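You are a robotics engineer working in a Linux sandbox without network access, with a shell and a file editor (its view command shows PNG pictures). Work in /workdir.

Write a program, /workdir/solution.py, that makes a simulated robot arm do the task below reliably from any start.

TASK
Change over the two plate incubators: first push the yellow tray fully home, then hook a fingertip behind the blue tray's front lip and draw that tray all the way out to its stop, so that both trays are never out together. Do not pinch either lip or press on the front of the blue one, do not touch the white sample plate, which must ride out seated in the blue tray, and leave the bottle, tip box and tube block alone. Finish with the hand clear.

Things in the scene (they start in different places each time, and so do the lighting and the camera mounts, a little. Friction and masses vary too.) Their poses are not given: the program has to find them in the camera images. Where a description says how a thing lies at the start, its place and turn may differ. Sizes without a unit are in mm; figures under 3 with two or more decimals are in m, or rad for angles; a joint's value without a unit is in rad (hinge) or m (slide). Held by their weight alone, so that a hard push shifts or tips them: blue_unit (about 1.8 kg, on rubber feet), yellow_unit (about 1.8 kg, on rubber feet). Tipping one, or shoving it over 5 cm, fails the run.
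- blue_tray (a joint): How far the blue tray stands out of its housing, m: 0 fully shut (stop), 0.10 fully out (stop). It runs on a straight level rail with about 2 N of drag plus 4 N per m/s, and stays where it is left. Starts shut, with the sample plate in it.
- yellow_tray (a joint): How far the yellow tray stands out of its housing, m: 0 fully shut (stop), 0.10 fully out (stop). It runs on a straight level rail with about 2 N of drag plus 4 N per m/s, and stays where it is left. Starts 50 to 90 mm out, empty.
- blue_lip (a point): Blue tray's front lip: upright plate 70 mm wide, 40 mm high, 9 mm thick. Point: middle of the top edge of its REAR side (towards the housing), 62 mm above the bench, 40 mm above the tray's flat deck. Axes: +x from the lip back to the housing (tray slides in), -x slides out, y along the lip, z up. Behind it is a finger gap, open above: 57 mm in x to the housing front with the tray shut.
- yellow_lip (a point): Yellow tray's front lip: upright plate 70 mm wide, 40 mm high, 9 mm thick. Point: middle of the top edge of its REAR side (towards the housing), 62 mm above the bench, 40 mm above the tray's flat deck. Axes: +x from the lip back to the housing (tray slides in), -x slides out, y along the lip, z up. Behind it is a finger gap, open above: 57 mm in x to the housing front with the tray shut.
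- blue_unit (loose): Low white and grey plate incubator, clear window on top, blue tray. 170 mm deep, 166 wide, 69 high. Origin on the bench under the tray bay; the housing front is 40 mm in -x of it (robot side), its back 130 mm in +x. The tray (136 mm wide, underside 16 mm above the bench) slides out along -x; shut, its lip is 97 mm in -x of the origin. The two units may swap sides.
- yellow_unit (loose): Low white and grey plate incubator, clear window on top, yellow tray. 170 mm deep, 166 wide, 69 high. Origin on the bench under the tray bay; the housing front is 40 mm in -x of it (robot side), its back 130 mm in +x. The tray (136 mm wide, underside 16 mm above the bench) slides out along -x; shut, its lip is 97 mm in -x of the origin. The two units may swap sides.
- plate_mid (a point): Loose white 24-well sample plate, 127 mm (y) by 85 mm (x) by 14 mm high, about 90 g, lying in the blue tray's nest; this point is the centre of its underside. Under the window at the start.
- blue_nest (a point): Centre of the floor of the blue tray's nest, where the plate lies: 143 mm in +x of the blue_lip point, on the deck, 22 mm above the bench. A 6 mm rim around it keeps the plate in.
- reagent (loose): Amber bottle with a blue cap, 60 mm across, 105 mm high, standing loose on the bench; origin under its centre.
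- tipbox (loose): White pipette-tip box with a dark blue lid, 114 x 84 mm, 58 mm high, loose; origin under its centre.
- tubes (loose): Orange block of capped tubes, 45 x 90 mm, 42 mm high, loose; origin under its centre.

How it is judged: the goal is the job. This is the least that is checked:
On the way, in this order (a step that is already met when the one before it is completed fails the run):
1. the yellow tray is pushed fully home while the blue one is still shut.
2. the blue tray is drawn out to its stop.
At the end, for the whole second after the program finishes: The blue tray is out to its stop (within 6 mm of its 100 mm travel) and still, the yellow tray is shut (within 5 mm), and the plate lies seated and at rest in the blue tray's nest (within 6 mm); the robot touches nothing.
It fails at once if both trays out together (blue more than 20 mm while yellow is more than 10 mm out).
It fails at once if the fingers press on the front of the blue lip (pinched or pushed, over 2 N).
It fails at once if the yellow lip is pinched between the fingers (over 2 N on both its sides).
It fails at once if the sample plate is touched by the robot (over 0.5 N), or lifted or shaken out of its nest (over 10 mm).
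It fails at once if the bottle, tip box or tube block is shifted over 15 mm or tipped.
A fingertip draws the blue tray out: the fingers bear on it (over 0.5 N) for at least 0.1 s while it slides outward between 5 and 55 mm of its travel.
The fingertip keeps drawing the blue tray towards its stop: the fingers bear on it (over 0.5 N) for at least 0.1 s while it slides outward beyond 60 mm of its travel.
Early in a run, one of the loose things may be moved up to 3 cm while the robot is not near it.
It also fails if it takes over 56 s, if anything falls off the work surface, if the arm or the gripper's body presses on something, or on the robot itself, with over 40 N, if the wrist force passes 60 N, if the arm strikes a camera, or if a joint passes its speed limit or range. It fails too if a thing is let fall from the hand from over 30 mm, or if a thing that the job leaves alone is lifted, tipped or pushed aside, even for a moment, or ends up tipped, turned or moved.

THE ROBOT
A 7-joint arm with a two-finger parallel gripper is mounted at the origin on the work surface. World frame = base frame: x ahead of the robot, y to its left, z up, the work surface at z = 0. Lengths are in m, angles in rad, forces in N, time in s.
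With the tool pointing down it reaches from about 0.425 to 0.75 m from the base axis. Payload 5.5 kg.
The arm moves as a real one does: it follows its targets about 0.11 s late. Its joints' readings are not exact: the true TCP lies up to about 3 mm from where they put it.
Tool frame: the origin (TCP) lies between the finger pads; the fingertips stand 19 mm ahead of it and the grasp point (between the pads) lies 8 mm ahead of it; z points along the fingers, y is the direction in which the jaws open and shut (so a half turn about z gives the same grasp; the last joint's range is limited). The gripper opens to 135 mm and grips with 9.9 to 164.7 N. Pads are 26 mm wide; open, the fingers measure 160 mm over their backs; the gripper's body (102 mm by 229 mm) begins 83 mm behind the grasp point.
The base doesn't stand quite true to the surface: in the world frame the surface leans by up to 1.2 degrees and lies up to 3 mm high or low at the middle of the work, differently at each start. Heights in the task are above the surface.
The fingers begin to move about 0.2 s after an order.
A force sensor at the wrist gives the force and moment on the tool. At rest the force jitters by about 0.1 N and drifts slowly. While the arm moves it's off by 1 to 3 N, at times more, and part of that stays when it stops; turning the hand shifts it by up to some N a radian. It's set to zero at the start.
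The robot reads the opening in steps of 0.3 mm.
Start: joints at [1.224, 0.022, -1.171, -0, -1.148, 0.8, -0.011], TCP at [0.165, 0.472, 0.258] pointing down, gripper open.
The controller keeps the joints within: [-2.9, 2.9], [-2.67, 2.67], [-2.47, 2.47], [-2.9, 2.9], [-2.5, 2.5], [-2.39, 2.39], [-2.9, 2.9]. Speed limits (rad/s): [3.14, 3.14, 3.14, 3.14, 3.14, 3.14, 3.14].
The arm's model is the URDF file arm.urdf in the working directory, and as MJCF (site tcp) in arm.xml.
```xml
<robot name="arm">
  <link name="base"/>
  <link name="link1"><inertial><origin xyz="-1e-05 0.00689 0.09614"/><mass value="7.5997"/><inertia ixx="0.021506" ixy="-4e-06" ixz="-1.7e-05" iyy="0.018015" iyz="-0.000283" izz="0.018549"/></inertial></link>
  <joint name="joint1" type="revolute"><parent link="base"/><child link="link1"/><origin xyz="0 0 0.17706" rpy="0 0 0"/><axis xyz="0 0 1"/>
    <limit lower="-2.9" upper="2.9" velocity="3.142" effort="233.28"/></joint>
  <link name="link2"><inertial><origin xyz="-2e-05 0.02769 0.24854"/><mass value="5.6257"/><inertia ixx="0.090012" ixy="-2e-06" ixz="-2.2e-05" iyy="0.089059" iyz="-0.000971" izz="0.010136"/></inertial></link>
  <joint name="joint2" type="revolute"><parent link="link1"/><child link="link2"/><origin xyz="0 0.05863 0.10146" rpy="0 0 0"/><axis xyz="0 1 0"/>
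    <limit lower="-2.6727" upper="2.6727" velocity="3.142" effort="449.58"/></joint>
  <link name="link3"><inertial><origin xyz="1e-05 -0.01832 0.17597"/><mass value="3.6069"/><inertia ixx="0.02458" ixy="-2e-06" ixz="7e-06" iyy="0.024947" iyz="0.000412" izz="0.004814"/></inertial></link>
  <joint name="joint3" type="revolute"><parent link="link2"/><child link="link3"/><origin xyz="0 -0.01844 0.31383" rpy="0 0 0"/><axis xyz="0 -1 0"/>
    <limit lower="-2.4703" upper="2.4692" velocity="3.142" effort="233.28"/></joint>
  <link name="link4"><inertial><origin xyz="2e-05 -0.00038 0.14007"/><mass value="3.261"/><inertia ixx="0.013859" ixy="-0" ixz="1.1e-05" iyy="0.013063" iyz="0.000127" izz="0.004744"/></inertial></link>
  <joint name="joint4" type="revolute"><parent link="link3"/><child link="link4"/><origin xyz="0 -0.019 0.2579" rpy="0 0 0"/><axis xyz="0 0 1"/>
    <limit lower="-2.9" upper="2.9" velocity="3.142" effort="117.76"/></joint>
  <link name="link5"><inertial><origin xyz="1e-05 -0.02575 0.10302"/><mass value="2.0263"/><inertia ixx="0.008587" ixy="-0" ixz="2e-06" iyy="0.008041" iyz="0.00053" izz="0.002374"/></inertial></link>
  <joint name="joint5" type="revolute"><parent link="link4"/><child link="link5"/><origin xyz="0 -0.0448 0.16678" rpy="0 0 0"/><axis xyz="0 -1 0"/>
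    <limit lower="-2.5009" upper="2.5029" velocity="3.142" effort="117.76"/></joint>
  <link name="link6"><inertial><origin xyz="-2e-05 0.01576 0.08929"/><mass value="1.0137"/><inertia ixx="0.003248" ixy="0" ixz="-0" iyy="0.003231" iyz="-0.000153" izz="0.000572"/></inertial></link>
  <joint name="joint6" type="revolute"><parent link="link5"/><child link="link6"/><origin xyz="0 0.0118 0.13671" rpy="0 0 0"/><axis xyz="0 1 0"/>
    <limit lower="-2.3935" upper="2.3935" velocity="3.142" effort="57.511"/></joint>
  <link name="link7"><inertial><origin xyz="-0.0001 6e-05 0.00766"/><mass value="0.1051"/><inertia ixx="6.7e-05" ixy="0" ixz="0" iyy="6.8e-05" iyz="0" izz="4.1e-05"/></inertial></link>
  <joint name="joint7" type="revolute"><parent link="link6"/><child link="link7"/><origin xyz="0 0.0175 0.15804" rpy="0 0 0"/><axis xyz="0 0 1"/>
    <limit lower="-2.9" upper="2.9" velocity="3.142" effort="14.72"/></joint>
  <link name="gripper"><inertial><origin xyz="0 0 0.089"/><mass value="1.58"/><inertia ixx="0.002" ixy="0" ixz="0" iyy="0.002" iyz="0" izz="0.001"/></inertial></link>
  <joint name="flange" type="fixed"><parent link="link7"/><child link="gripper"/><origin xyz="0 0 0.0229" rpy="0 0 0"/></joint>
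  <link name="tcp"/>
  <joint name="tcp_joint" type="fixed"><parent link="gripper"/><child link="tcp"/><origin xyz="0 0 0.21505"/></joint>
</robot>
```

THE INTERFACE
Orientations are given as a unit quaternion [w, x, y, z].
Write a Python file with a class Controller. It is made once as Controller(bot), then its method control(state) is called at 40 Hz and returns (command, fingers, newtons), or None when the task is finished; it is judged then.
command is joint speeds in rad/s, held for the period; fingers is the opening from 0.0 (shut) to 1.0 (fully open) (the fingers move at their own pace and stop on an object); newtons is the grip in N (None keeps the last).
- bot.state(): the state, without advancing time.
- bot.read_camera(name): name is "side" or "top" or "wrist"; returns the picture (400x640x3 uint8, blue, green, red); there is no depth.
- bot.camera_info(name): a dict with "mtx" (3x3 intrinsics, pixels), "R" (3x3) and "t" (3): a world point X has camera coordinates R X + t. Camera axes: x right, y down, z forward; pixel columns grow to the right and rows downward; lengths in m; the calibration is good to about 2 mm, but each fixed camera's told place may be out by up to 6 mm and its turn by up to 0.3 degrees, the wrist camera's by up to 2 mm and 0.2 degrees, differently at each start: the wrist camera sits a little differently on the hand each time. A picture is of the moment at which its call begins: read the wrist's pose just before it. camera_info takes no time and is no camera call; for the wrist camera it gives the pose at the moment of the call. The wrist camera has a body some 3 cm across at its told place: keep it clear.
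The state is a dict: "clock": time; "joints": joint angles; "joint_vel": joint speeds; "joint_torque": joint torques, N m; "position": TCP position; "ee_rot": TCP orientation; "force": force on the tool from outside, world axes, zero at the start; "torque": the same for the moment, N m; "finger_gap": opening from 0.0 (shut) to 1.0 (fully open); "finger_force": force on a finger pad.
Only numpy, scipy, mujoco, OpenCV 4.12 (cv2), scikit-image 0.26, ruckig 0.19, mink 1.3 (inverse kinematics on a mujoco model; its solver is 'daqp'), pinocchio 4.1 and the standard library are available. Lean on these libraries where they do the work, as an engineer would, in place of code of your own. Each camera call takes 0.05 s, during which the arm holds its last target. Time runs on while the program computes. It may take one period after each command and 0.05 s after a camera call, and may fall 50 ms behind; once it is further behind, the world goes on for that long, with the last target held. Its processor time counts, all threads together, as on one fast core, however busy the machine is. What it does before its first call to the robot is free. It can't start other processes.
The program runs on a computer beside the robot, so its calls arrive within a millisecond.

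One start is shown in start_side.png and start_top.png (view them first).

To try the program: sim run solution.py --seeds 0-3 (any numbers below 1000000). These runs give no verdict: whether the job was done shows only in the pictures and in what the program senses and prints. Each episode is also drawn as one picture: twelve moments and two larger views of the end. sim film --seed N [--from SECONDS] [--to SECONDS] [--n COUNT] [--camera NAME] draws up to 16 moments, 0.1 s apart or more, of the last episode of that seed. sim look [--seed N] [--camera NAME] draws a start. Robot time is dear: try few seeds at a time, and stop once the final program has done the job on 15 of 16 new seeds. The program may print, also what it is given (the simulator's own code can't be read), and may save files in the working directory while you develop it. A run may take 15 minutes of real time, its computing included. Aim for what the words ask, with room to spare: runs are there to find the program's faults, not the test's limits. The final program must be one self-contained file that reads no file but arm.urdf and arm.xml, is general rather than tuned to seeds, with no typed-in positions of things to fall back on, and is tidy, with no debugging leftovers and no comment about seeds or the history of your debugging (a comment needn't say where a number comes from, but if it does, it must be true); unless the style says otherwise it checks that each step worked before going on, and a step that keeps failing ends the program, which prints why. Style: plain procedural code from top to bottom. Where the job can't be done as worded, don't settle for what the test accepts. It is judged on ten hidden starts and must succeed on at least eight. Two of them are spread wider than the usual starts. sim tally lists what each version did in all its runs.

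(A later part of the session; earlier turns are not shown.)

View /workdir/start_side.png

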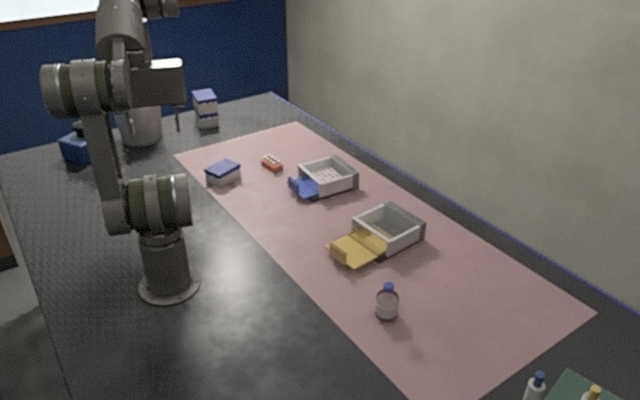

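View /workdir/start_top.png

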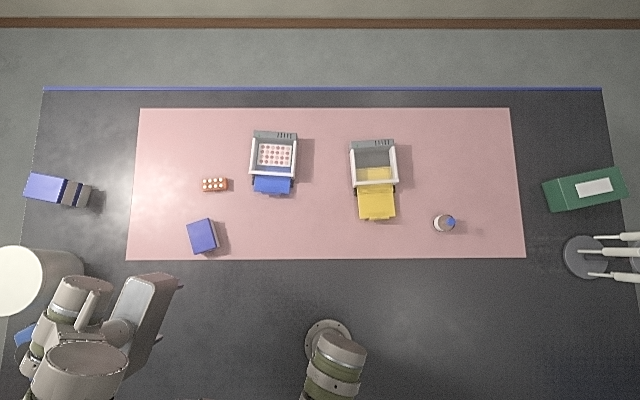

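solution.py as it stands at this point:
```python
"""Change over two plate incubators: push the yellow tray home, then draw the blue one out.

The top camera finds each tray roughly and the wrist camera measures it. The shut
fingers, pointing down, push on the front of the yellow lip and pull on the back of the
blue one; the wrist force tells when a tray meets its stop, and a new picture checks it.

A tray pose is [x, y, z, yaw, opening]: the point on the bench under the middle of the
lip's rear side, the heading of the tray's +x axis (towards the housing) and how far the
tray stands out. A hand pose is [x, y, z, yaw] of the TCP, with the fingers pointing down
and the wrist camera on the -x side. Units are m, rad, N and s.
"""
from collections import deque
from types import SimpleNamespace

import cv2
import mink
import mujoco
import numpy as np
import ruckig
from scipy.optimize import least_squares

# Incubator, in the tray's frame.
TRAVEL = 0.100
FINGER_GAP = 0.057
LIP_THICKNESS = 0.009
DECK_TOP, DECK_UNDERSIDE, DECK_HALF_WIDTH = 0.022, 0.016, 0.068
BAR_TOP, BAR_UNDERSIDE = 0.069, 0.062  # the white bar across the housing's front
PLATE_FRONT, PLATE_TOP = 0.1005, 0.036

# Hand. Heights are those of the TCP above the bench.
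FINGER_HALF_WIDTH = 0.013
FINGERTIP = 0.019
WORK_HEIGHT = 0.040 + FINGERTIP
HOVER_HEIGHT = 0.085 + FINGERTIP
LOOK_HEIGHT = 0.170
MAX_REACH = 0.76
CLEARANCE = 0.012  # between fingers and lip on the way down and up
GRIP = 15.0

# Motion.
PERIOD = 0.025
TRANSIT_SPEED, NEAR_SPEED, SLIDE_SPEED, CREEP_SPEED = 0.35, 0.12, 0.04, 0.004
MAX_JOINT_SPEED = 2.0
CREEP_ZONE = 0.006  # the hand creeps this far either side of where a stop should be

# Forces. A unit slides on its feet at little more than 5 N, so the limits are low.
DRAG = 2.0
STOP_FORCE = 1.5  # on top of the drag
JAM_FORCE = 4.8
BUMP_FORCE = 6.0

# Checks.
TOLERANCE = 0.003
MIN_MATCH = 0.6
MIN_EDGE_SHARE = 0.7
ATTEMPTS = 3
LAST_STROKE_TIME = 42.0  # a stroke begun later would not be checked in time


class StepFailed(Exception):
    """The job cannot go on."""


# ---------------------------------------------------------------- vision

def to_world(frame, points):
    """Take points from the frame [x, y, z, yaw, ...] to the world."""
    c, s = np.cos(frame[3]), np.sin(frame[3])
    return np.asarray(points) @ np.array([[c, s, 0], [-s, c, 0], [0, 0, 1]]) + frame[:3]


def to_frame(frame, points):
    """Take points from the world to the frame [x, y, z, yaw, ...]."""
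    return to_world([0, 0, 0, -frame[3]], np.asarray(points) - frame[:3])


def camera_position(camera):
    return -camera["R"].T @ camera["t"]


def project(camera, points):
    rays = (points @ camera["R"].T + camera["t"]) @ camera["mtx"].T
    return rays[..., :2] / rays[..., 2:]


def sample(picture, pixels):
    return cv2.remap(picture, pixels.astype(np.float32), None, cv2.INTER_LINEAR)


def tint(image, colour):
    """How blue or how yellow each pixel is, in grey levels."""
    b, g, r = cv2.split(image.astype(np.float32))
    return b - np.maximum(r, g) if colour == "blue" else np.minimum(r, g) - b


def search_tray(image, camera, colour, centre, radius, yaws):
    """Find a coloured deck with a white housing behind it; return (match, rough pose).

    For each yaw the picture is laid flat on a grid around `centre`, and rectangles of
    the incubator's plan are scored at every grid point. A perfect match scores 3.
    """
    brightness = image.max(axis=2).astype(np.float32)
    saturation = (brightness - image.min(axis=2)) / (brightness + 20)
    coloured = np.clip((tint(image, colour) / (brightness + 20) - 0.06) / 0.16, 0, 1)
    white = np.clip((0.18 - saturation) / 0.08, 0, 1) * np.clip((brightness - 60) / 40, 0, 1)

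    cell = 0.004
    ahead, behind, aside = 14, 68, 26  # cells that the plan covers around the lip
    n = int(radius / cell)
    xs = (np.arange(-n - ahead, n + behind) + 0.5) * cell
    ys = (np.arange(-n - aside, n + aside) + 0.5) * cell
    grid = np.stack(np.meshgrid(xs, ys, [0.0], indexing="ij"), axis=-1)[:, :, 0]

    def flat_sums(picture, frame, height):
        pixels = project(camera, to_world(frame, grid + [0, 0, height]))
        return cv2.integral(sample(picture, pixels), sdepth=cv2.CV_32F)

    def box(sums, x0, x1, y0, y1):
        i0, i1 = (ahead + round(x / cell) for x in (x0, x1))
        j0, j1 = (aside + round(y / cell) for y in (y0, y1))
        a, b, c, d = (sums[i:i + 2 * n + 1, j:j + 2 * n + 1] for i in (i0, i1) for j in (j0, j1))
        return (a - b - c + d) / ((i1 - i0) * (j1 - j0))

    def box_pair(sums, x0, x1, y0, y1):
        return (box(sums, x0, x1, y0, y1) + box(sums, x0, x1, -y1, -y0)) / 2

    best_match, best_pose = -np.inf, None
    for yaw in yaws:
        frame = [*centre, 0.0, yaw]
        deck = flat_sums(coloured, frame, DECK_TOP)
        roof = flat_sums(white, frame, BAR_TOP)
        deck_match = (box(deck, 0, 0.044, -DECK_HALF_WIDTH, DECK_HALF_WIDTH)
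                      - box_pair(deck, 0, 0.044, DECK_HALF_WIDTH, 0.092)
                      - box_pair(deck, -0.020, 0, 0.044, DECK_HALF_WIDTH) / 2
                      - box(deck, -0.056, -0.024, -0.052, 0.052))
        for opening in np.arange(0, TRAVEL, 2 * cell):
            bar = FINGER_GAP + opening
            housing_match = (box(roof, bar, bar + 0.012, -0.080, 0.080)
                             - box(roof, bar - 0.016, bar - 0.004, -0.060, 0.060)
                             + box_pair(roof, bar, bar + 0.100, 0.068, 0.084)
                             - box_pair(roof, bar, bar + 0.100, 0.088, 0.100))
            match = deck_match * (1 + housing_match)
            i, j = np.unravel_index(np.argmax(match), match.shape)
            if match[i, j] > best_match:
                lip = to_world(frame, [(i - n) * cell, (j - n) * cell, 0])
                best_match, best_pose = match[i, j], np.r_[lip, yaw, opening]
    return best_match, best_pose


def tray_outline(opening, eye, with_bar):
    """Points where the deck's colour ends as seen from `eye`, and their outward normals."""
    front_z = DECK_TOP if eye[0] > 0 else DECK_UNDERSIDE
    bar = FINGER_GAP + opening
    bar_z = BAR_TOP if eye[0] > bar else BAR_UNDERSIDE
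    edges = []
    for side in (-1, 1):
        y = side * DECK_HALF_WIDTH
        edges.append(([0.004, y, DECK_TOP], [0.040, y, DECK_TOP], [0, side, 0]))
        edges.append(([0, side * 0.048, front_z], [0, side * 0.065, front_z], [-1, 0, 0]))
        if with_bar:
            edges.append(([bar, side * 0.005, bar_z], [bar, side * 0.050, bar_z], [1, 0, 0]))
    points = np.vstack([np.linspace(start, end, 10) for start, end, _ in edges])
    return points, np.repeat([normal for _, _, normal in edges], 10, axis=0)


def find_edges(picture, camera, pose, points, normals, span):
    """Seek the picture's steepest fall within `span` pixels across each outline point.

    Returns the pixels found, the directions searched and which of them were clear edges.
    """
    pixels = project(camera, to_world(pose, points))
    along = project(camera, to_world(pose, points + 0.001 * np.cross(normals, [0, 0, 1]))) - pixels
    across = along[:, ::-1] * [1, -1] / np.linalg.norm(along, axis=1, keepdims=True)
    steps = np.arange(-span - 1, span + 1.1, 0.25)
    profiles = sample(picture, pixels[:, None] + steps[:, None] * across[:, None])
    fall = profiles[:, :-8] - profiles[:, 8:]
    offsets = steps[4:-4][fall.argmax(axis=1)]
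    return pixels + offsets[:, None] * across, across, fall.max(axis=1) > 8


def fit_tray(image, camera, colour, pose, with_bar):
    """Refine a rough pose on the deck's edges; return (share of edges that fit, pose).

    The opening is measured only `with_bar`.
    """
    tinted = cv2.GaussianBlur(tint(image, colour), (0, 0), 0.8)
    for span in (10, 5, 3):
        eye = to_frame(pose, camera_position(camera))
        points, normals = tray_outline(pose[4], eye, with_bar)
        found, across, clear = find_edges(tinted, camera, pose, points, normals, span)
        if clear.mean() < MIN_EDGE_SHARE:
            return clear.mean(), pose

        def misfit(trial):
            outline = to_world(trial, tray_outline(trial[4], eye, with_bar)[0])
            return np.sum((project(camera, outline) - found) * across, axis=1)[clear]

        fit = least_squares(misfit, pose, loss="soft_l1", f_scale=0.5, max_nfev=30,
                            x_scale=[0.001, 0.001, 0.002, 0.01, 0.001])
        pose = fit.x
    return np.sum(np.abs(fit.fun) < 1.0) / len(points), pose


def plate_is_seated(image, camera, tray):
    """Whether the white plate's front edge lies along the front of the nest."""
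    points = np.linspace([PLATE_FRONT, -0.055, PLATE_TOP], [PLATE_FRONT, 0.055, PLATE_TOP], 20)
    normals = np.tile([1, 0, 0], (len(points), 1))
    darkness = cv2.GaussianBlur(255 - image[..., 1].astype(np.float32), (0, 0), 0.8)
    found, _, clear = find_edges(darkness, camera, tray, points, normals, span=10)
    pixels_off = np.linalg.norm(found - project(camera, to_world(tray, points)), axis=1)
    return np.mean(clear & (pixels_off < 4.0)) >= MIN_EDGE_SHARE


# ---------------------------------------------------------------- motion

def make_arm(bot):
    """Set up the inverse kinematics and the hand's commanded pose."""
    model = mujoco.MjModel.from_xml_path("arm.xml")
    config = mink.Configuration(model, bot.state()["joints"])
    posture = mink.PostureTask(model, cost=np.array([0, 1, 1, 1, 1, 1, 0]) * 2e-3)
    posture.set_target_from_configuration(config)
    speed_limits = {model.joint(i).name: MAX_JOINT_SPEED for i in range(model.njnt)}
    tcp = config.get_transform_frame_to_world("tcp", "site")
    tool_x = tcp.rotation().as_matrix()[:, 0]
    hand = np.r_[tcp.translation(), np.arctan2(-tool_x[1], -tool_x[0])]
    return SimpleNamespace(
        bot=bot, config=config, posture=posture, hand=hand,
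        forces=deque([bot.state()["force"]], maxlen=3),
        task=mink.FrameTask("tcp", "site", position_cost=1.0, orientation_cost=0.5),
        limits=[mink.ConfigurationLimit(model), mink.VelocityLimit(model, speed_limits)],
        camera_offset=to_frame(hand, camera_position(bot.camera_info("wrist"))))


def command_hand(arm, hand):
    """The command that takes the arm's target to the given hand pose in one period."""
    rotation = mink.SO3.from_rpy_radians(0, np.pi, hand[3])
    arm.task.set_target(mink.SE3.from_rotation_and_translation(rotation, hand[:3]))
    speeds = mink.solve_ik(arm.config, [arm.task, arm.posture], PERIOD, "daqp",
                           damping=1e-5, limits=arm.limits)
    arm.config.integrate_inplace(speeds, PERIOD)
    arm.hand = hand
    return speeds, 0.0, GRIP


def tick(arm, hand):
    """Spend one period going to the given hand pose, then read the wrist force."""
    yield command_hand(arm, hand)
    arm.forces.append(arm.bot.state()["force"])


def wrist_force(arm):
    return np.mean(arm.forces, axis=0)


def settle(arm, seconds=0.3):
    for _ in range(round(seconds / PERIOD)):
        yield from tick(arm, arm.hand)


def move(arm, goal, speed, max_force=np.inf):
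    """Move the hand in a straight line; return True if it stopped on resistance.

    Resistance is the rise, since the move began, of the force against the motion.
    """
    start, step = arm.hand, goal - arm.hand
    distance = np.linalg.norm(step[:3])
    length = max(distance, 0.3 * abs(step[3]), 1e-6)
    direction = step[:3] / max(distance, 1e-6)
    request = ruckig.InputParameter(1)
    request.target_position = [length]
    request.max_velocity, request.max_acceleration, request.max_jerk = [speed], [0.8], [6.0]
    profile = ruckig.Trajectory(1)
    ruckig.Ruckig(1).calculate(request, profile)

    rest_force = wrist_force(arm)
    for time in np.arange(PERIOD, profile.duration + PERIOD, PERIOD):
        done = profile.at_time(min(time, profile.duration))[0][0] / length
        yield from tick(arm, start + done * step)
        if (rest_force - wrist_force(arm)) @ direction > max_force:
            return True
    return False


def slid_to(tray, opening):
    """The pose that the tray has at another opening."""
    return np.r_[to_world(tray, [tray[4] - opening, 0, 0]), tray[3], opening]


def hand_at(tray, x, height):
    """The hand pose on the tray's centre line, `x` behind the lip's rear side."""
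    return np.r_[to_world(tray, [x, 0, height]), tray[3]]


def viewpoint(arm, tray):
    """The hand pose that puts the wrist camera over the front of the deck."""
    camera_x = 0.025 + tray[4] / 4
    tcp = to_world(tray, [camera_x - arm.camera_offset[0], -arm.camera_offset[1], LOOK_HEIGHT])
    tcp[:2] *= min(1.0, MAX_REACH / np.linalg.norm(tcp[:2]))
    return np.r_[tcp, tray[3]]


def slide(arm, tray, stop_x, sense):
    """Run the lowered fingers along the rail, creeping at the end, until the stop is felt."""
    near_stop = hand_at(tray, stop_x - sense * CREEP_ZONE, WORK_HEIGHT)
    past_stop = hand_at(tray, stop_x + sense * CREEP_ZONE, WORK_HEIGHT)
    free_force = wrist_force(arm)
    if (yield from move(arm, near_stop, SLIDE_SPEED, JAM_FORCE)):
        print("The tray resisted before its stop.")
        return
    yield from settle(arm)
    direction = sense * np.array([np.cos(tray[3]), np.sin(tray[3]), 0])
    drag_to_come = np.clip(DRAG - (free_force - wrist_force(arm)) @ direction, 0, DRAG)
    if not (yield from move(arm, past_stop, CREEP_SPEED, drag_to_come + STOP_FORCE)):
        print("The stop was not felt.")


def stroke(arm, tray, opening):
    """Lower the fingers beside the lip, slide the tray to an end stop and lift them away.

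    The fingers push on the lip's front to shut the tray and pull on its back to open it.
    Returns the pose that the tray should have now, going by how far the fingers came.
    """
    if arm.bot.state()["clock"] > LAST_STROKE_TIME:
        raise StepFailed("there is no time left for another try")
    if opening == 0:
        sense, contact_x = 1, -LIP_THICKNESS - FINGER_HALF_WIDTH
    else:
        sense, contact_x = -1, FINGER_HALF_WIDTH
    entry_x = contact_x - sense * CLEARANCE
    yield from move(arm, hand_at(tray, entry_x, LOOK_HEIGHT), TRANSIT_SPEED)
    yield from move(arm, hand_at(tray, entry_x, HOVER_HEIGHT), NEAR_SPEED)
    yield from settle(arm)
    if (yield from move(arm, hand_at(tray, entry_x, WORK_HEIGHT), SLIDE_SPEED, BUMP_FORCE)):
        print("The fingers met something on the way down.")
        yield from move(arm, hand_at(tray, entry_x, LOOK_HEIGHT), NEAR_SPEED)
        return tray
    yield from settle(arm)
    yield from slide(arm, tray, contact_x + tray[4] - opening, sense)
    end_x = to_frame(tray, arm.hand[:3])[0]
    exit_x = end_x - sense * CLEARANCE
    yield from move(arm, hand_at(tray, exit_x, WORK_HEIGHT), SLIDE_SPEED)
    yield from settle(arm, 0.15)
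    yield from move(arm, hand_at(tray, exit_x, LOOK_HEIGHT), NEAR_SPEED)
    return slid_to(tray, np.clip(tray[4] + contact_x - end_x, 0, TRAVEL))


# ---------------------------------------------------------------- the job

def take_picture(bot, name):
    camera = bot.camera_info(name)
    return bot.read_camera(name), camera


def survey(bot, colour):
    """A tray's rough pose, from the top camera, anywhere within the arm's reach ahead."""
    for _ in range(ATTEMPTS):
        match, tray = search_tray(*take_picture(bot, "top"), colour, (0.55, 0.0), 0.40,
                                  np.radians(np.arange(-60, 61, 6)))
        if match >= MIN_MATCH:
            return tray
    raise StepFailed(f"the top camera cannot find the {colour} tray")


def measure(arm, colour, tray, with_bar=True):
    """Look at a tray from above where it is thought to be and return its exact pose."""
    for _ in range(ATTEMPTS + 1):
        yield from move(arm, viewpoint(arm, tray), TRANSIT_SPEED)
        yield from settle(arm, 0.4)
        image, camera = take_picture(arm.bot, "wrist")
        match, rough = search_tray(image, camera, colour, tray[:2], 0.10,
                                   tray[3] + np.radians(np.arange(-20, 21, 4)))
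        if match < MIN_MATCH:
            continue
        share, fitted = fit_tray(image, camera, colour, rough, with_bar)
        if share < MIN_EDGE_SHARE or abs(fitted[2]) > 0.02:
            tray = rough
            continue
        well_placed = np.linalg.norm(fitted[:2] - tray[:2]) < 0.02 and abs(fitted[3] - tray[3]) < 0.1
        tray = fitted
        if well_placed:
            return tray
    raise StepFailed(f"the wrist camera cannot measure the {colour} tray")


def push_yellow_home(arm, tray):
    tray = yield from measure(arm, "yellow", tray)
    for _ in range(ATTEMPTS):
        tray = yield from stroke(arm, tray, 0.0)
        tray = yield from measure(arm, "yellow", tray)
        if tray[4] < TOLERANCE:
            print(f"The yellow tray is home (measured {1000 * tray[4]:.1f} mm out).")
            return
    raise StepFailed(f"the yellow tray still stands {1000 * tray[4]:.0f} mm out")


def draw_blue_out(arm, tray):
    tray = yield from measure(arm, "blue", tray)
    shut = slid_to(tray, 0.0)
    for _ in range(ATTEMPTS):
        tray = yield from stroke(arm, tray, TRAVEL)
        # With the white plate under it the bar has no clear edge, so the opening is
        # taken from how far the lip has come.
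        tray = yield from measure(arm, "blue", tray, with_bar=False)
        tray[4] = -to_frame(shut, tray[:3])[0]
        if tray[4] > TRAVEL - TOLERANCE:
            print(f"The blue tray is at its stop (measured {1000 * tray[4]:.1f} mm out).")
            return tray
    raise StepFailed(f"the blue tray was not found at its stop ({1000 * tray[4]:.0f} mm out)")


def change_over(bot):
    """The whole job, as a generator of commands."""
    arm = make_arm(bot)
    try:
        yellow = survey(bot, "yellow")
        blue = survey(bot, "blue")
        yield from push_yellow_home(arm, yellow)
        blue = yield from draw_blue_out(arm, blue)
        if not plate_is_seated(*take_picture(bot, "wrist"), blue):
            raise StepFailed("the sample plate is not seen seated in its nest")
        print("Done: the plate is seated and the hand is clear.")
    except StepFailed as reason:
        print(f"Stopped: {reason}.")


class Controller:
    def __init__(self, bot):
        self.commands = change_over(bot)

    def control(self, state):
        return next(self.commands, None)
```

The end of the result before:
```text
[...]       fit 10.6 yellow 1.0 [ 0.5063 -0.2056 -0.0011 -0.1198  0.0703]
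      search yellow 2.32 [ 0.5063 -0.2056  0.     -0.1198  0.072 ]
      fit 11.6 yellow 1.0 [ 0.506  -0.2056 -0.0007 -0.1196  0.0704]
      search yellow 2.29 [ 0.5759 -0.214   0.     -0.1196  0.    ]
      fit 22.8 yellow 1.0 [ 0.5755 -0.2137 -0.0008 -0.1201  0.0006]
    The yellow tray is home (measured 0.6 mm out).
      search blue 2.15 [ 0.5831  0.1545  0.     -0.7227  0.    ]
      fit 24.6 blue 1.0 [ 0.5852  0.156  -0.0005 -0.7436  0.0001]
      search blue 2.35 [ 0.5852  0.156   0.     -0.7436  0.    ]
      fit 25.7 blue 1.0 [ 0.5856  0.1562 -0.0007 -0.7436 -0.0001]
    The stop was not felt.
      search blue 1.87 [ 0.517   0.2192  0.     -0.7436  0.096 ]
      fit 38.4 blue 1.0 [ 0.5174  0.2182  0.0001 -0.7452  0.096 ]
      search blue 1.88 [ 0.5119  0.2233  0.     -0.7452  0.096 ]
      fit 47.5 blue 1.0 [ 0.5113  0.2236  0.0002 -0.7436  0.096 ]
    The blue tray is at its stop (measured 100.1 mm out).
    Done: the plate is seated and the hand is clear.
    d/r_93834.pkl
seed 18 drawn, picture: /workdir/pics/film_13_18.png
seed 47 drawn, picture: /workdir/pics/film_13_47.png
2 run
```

```bash
cd /workdir; python3 - <<'E'
s=open('solution.py').read()
def rep(a,b):
    global s
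    assert s.count(a)==1,a
    s=s.replace(a,b)
rep('''def measure(arm, colour, tray, with_bar=True):
    """Look at a tray from above where it is thought to be and return its exact pose."""
''','''def measure(arm, colour, tray):
    """Look at a tray from above where it is thought to be and return its exact pose.

    Only the yellow tray's opening is measured against the housing's bar: on the blue tray
    the white plate can pass for the bar, so its opening is handed on unchanged.
    """
    with_bar = colour == "yellow"
''')
rep('''            continue
        share, fitted''','''            continue
        if not with_bar:
            rough[4] = tray[4]
        share, fitted''')
rep('''        well_placed = np.linalg.norm(fitted[:2] - tray[:2]) < 0.02 and abs(fitted[3] - tray[3]) < 0.1
        tray = fitted
        if well_placed:
            return tray
''','''        shift, turn = np.linalg.norm(fitted[:2] - tray[:2]), abs(fitted[3] - tray[3])
        tray = fitted
        if shift < 0.02 and turn < 0.1:  # otherwise look again, squarely
            return tray
''')
rep('''def push_yellow_home(arm, tray):
''','''def push_yellow_home(arm, tray):
    """Push the yellow tray until it is seen to be shut."""
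''')
rep('''    tray = yield from measure(arm, "blue", tray)
    shut = slid_to(tray, 0.0)
''','''    """Pull the blue tray, which starts shut, until its lip has come the full travel."""
    shut = yield from measure(arm, "blue", np.r_[tray[:4], 0.0])
    tray = shut
''')
rep('''        # With the white plate under it the bar has no clear edge, so the opening is
        # taken from how far the lip has come.
''','')
rep('"blue", tray, with_bar=False)','"blue", tray)')
open('solution.py','w').write(s)
E
sim run solution.py --seeds 1000-1007
```

```text
seed 1000: ran (28.95 s, 0.57 s of it while the program computed)
  peaks (forces smoothed over 0.04 s; joint_speed as a share of its limit): {'wrist_N': 6.5, 'joint_speed': 0.26}
  printed:
    The yellow tray is home (measured -0.6 mm out).
    The blue tray is at its stop (measured 99.7 mm out).
    Done: the plate is seated and the hand is clear.
seed 1001: ran (30.01 s, 0.33 s of it while the program computed)
  peaks (forces smoothed over 0.04 s; joint_speed as a share of its limit): {'wrist_N': 5.99, 'joint_speed': 0.3}
  printed:
    The yellow tray is home (measured 0.9 mm out).
    The blue tray is at its stop (measured 100.0 mm out).
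    Done: the plate is seated and the hand is clear.
seed 1002: ran (28.87 s, 0.44 s of it while the program computed)
  peaks (forces smoothed over 0.04 s; joint_speed as a share of its limit): {'wrist_N': 6.15, 'joint_speed': 0.29}
  printed:
    The yellow tray is home (measured 0.7 mm out).
    The blue tray is at its stop (measured 100.0 mm out).
    Done: the plate is seated and the hand is clear.
seed 1003: ran (29.73 s, 0.58 s of it while the program computed)
  peaks (forces smoothed over 0.04 s; joint_speed as a share of its limit): {'wrist_N': 5.98, 'joint_speed': 0.29}
  printed:
    The yellow tray is home (measured -0.1 mm out).
    The blue tray is at its stop (measured 99.7 mm out).
    Done: the plate is seated and the hand is clear.
seed 1004: ran (30.18 s, 0.48 s of it while the program computed)
  peaks (forces smoothed over 0.04 s; joint_speed as a share of its limit): {'wrist_N': 6.28, 'joint_speed': 0.29}
  printed:
    The yellow tray is home (measured -0.4 mm out).
    The blue tray is at its stop (measured 99.7 mm out).
    Done: the plate is seated and the hand is clear.
seed 1005: ran (29.65 s, 0.17 s of it while the program computed)
  peaks (forces smoothed over 0.04 s; joint_speed as a share of its limit): {'wrist_N': 6.45, 'joint_speed': 0.28}
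  printed:
    The yellow tray is home (measured 0.4 mm out).
    The blue tray is at its stop (measured 99.8 mm out).
    Done: the plate is seated and the hand is clear.
seed 1006: ran (28.82 s, 0.23 s of it while the program computed)
  peaks (forces smoothed over 0.04 s; joint_speed as a share of its limit): {'wrist_N': 6.61, 'joint_speed': 0.26}
  printed:
    The yellow tray is home (measured -0.4 mm out).
    The blue tray is at its stop (measured 100.4 mm out).
    Done: the plate is seated and the hand is clear.
seed 1007: ran (29.26 s, 0.46 s of it while the program computed)
  peaks (forces smoothed over 0.04 s; joint_speed as a share of its limit): {'wrist_N': 7.08, 'joint_speed': 0.24}
  printed:
    The yellow tray is home (measured -0.1 mm out).
    The blue tray is at its stop (measured 99.8 mm out).
    Done: the plate is seated and the hand is clear.
seed 1000 drawn, picture: /workdir/pics/film_21_1000.png
seed 1001 drawn, picture: /workdir/pics/film_21_1001.png
seed 1002 drawn, picture: /workdir/pics/film_21_1002.png
seed 1003 drawn, picture: /workdir/pics/film_21_1003.png
seed 1004 drawn, picture: /workdir/pics/film_21_1004.png
seed 1005 drawn, picture: /workdir/pics/film_21_1005.png
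seed 1006 drawn, picture: /workdir/pics/film_21_1006.png
seed 1007 drawn, picture: /workdir/pics/film_21_1007.png
8 run
```

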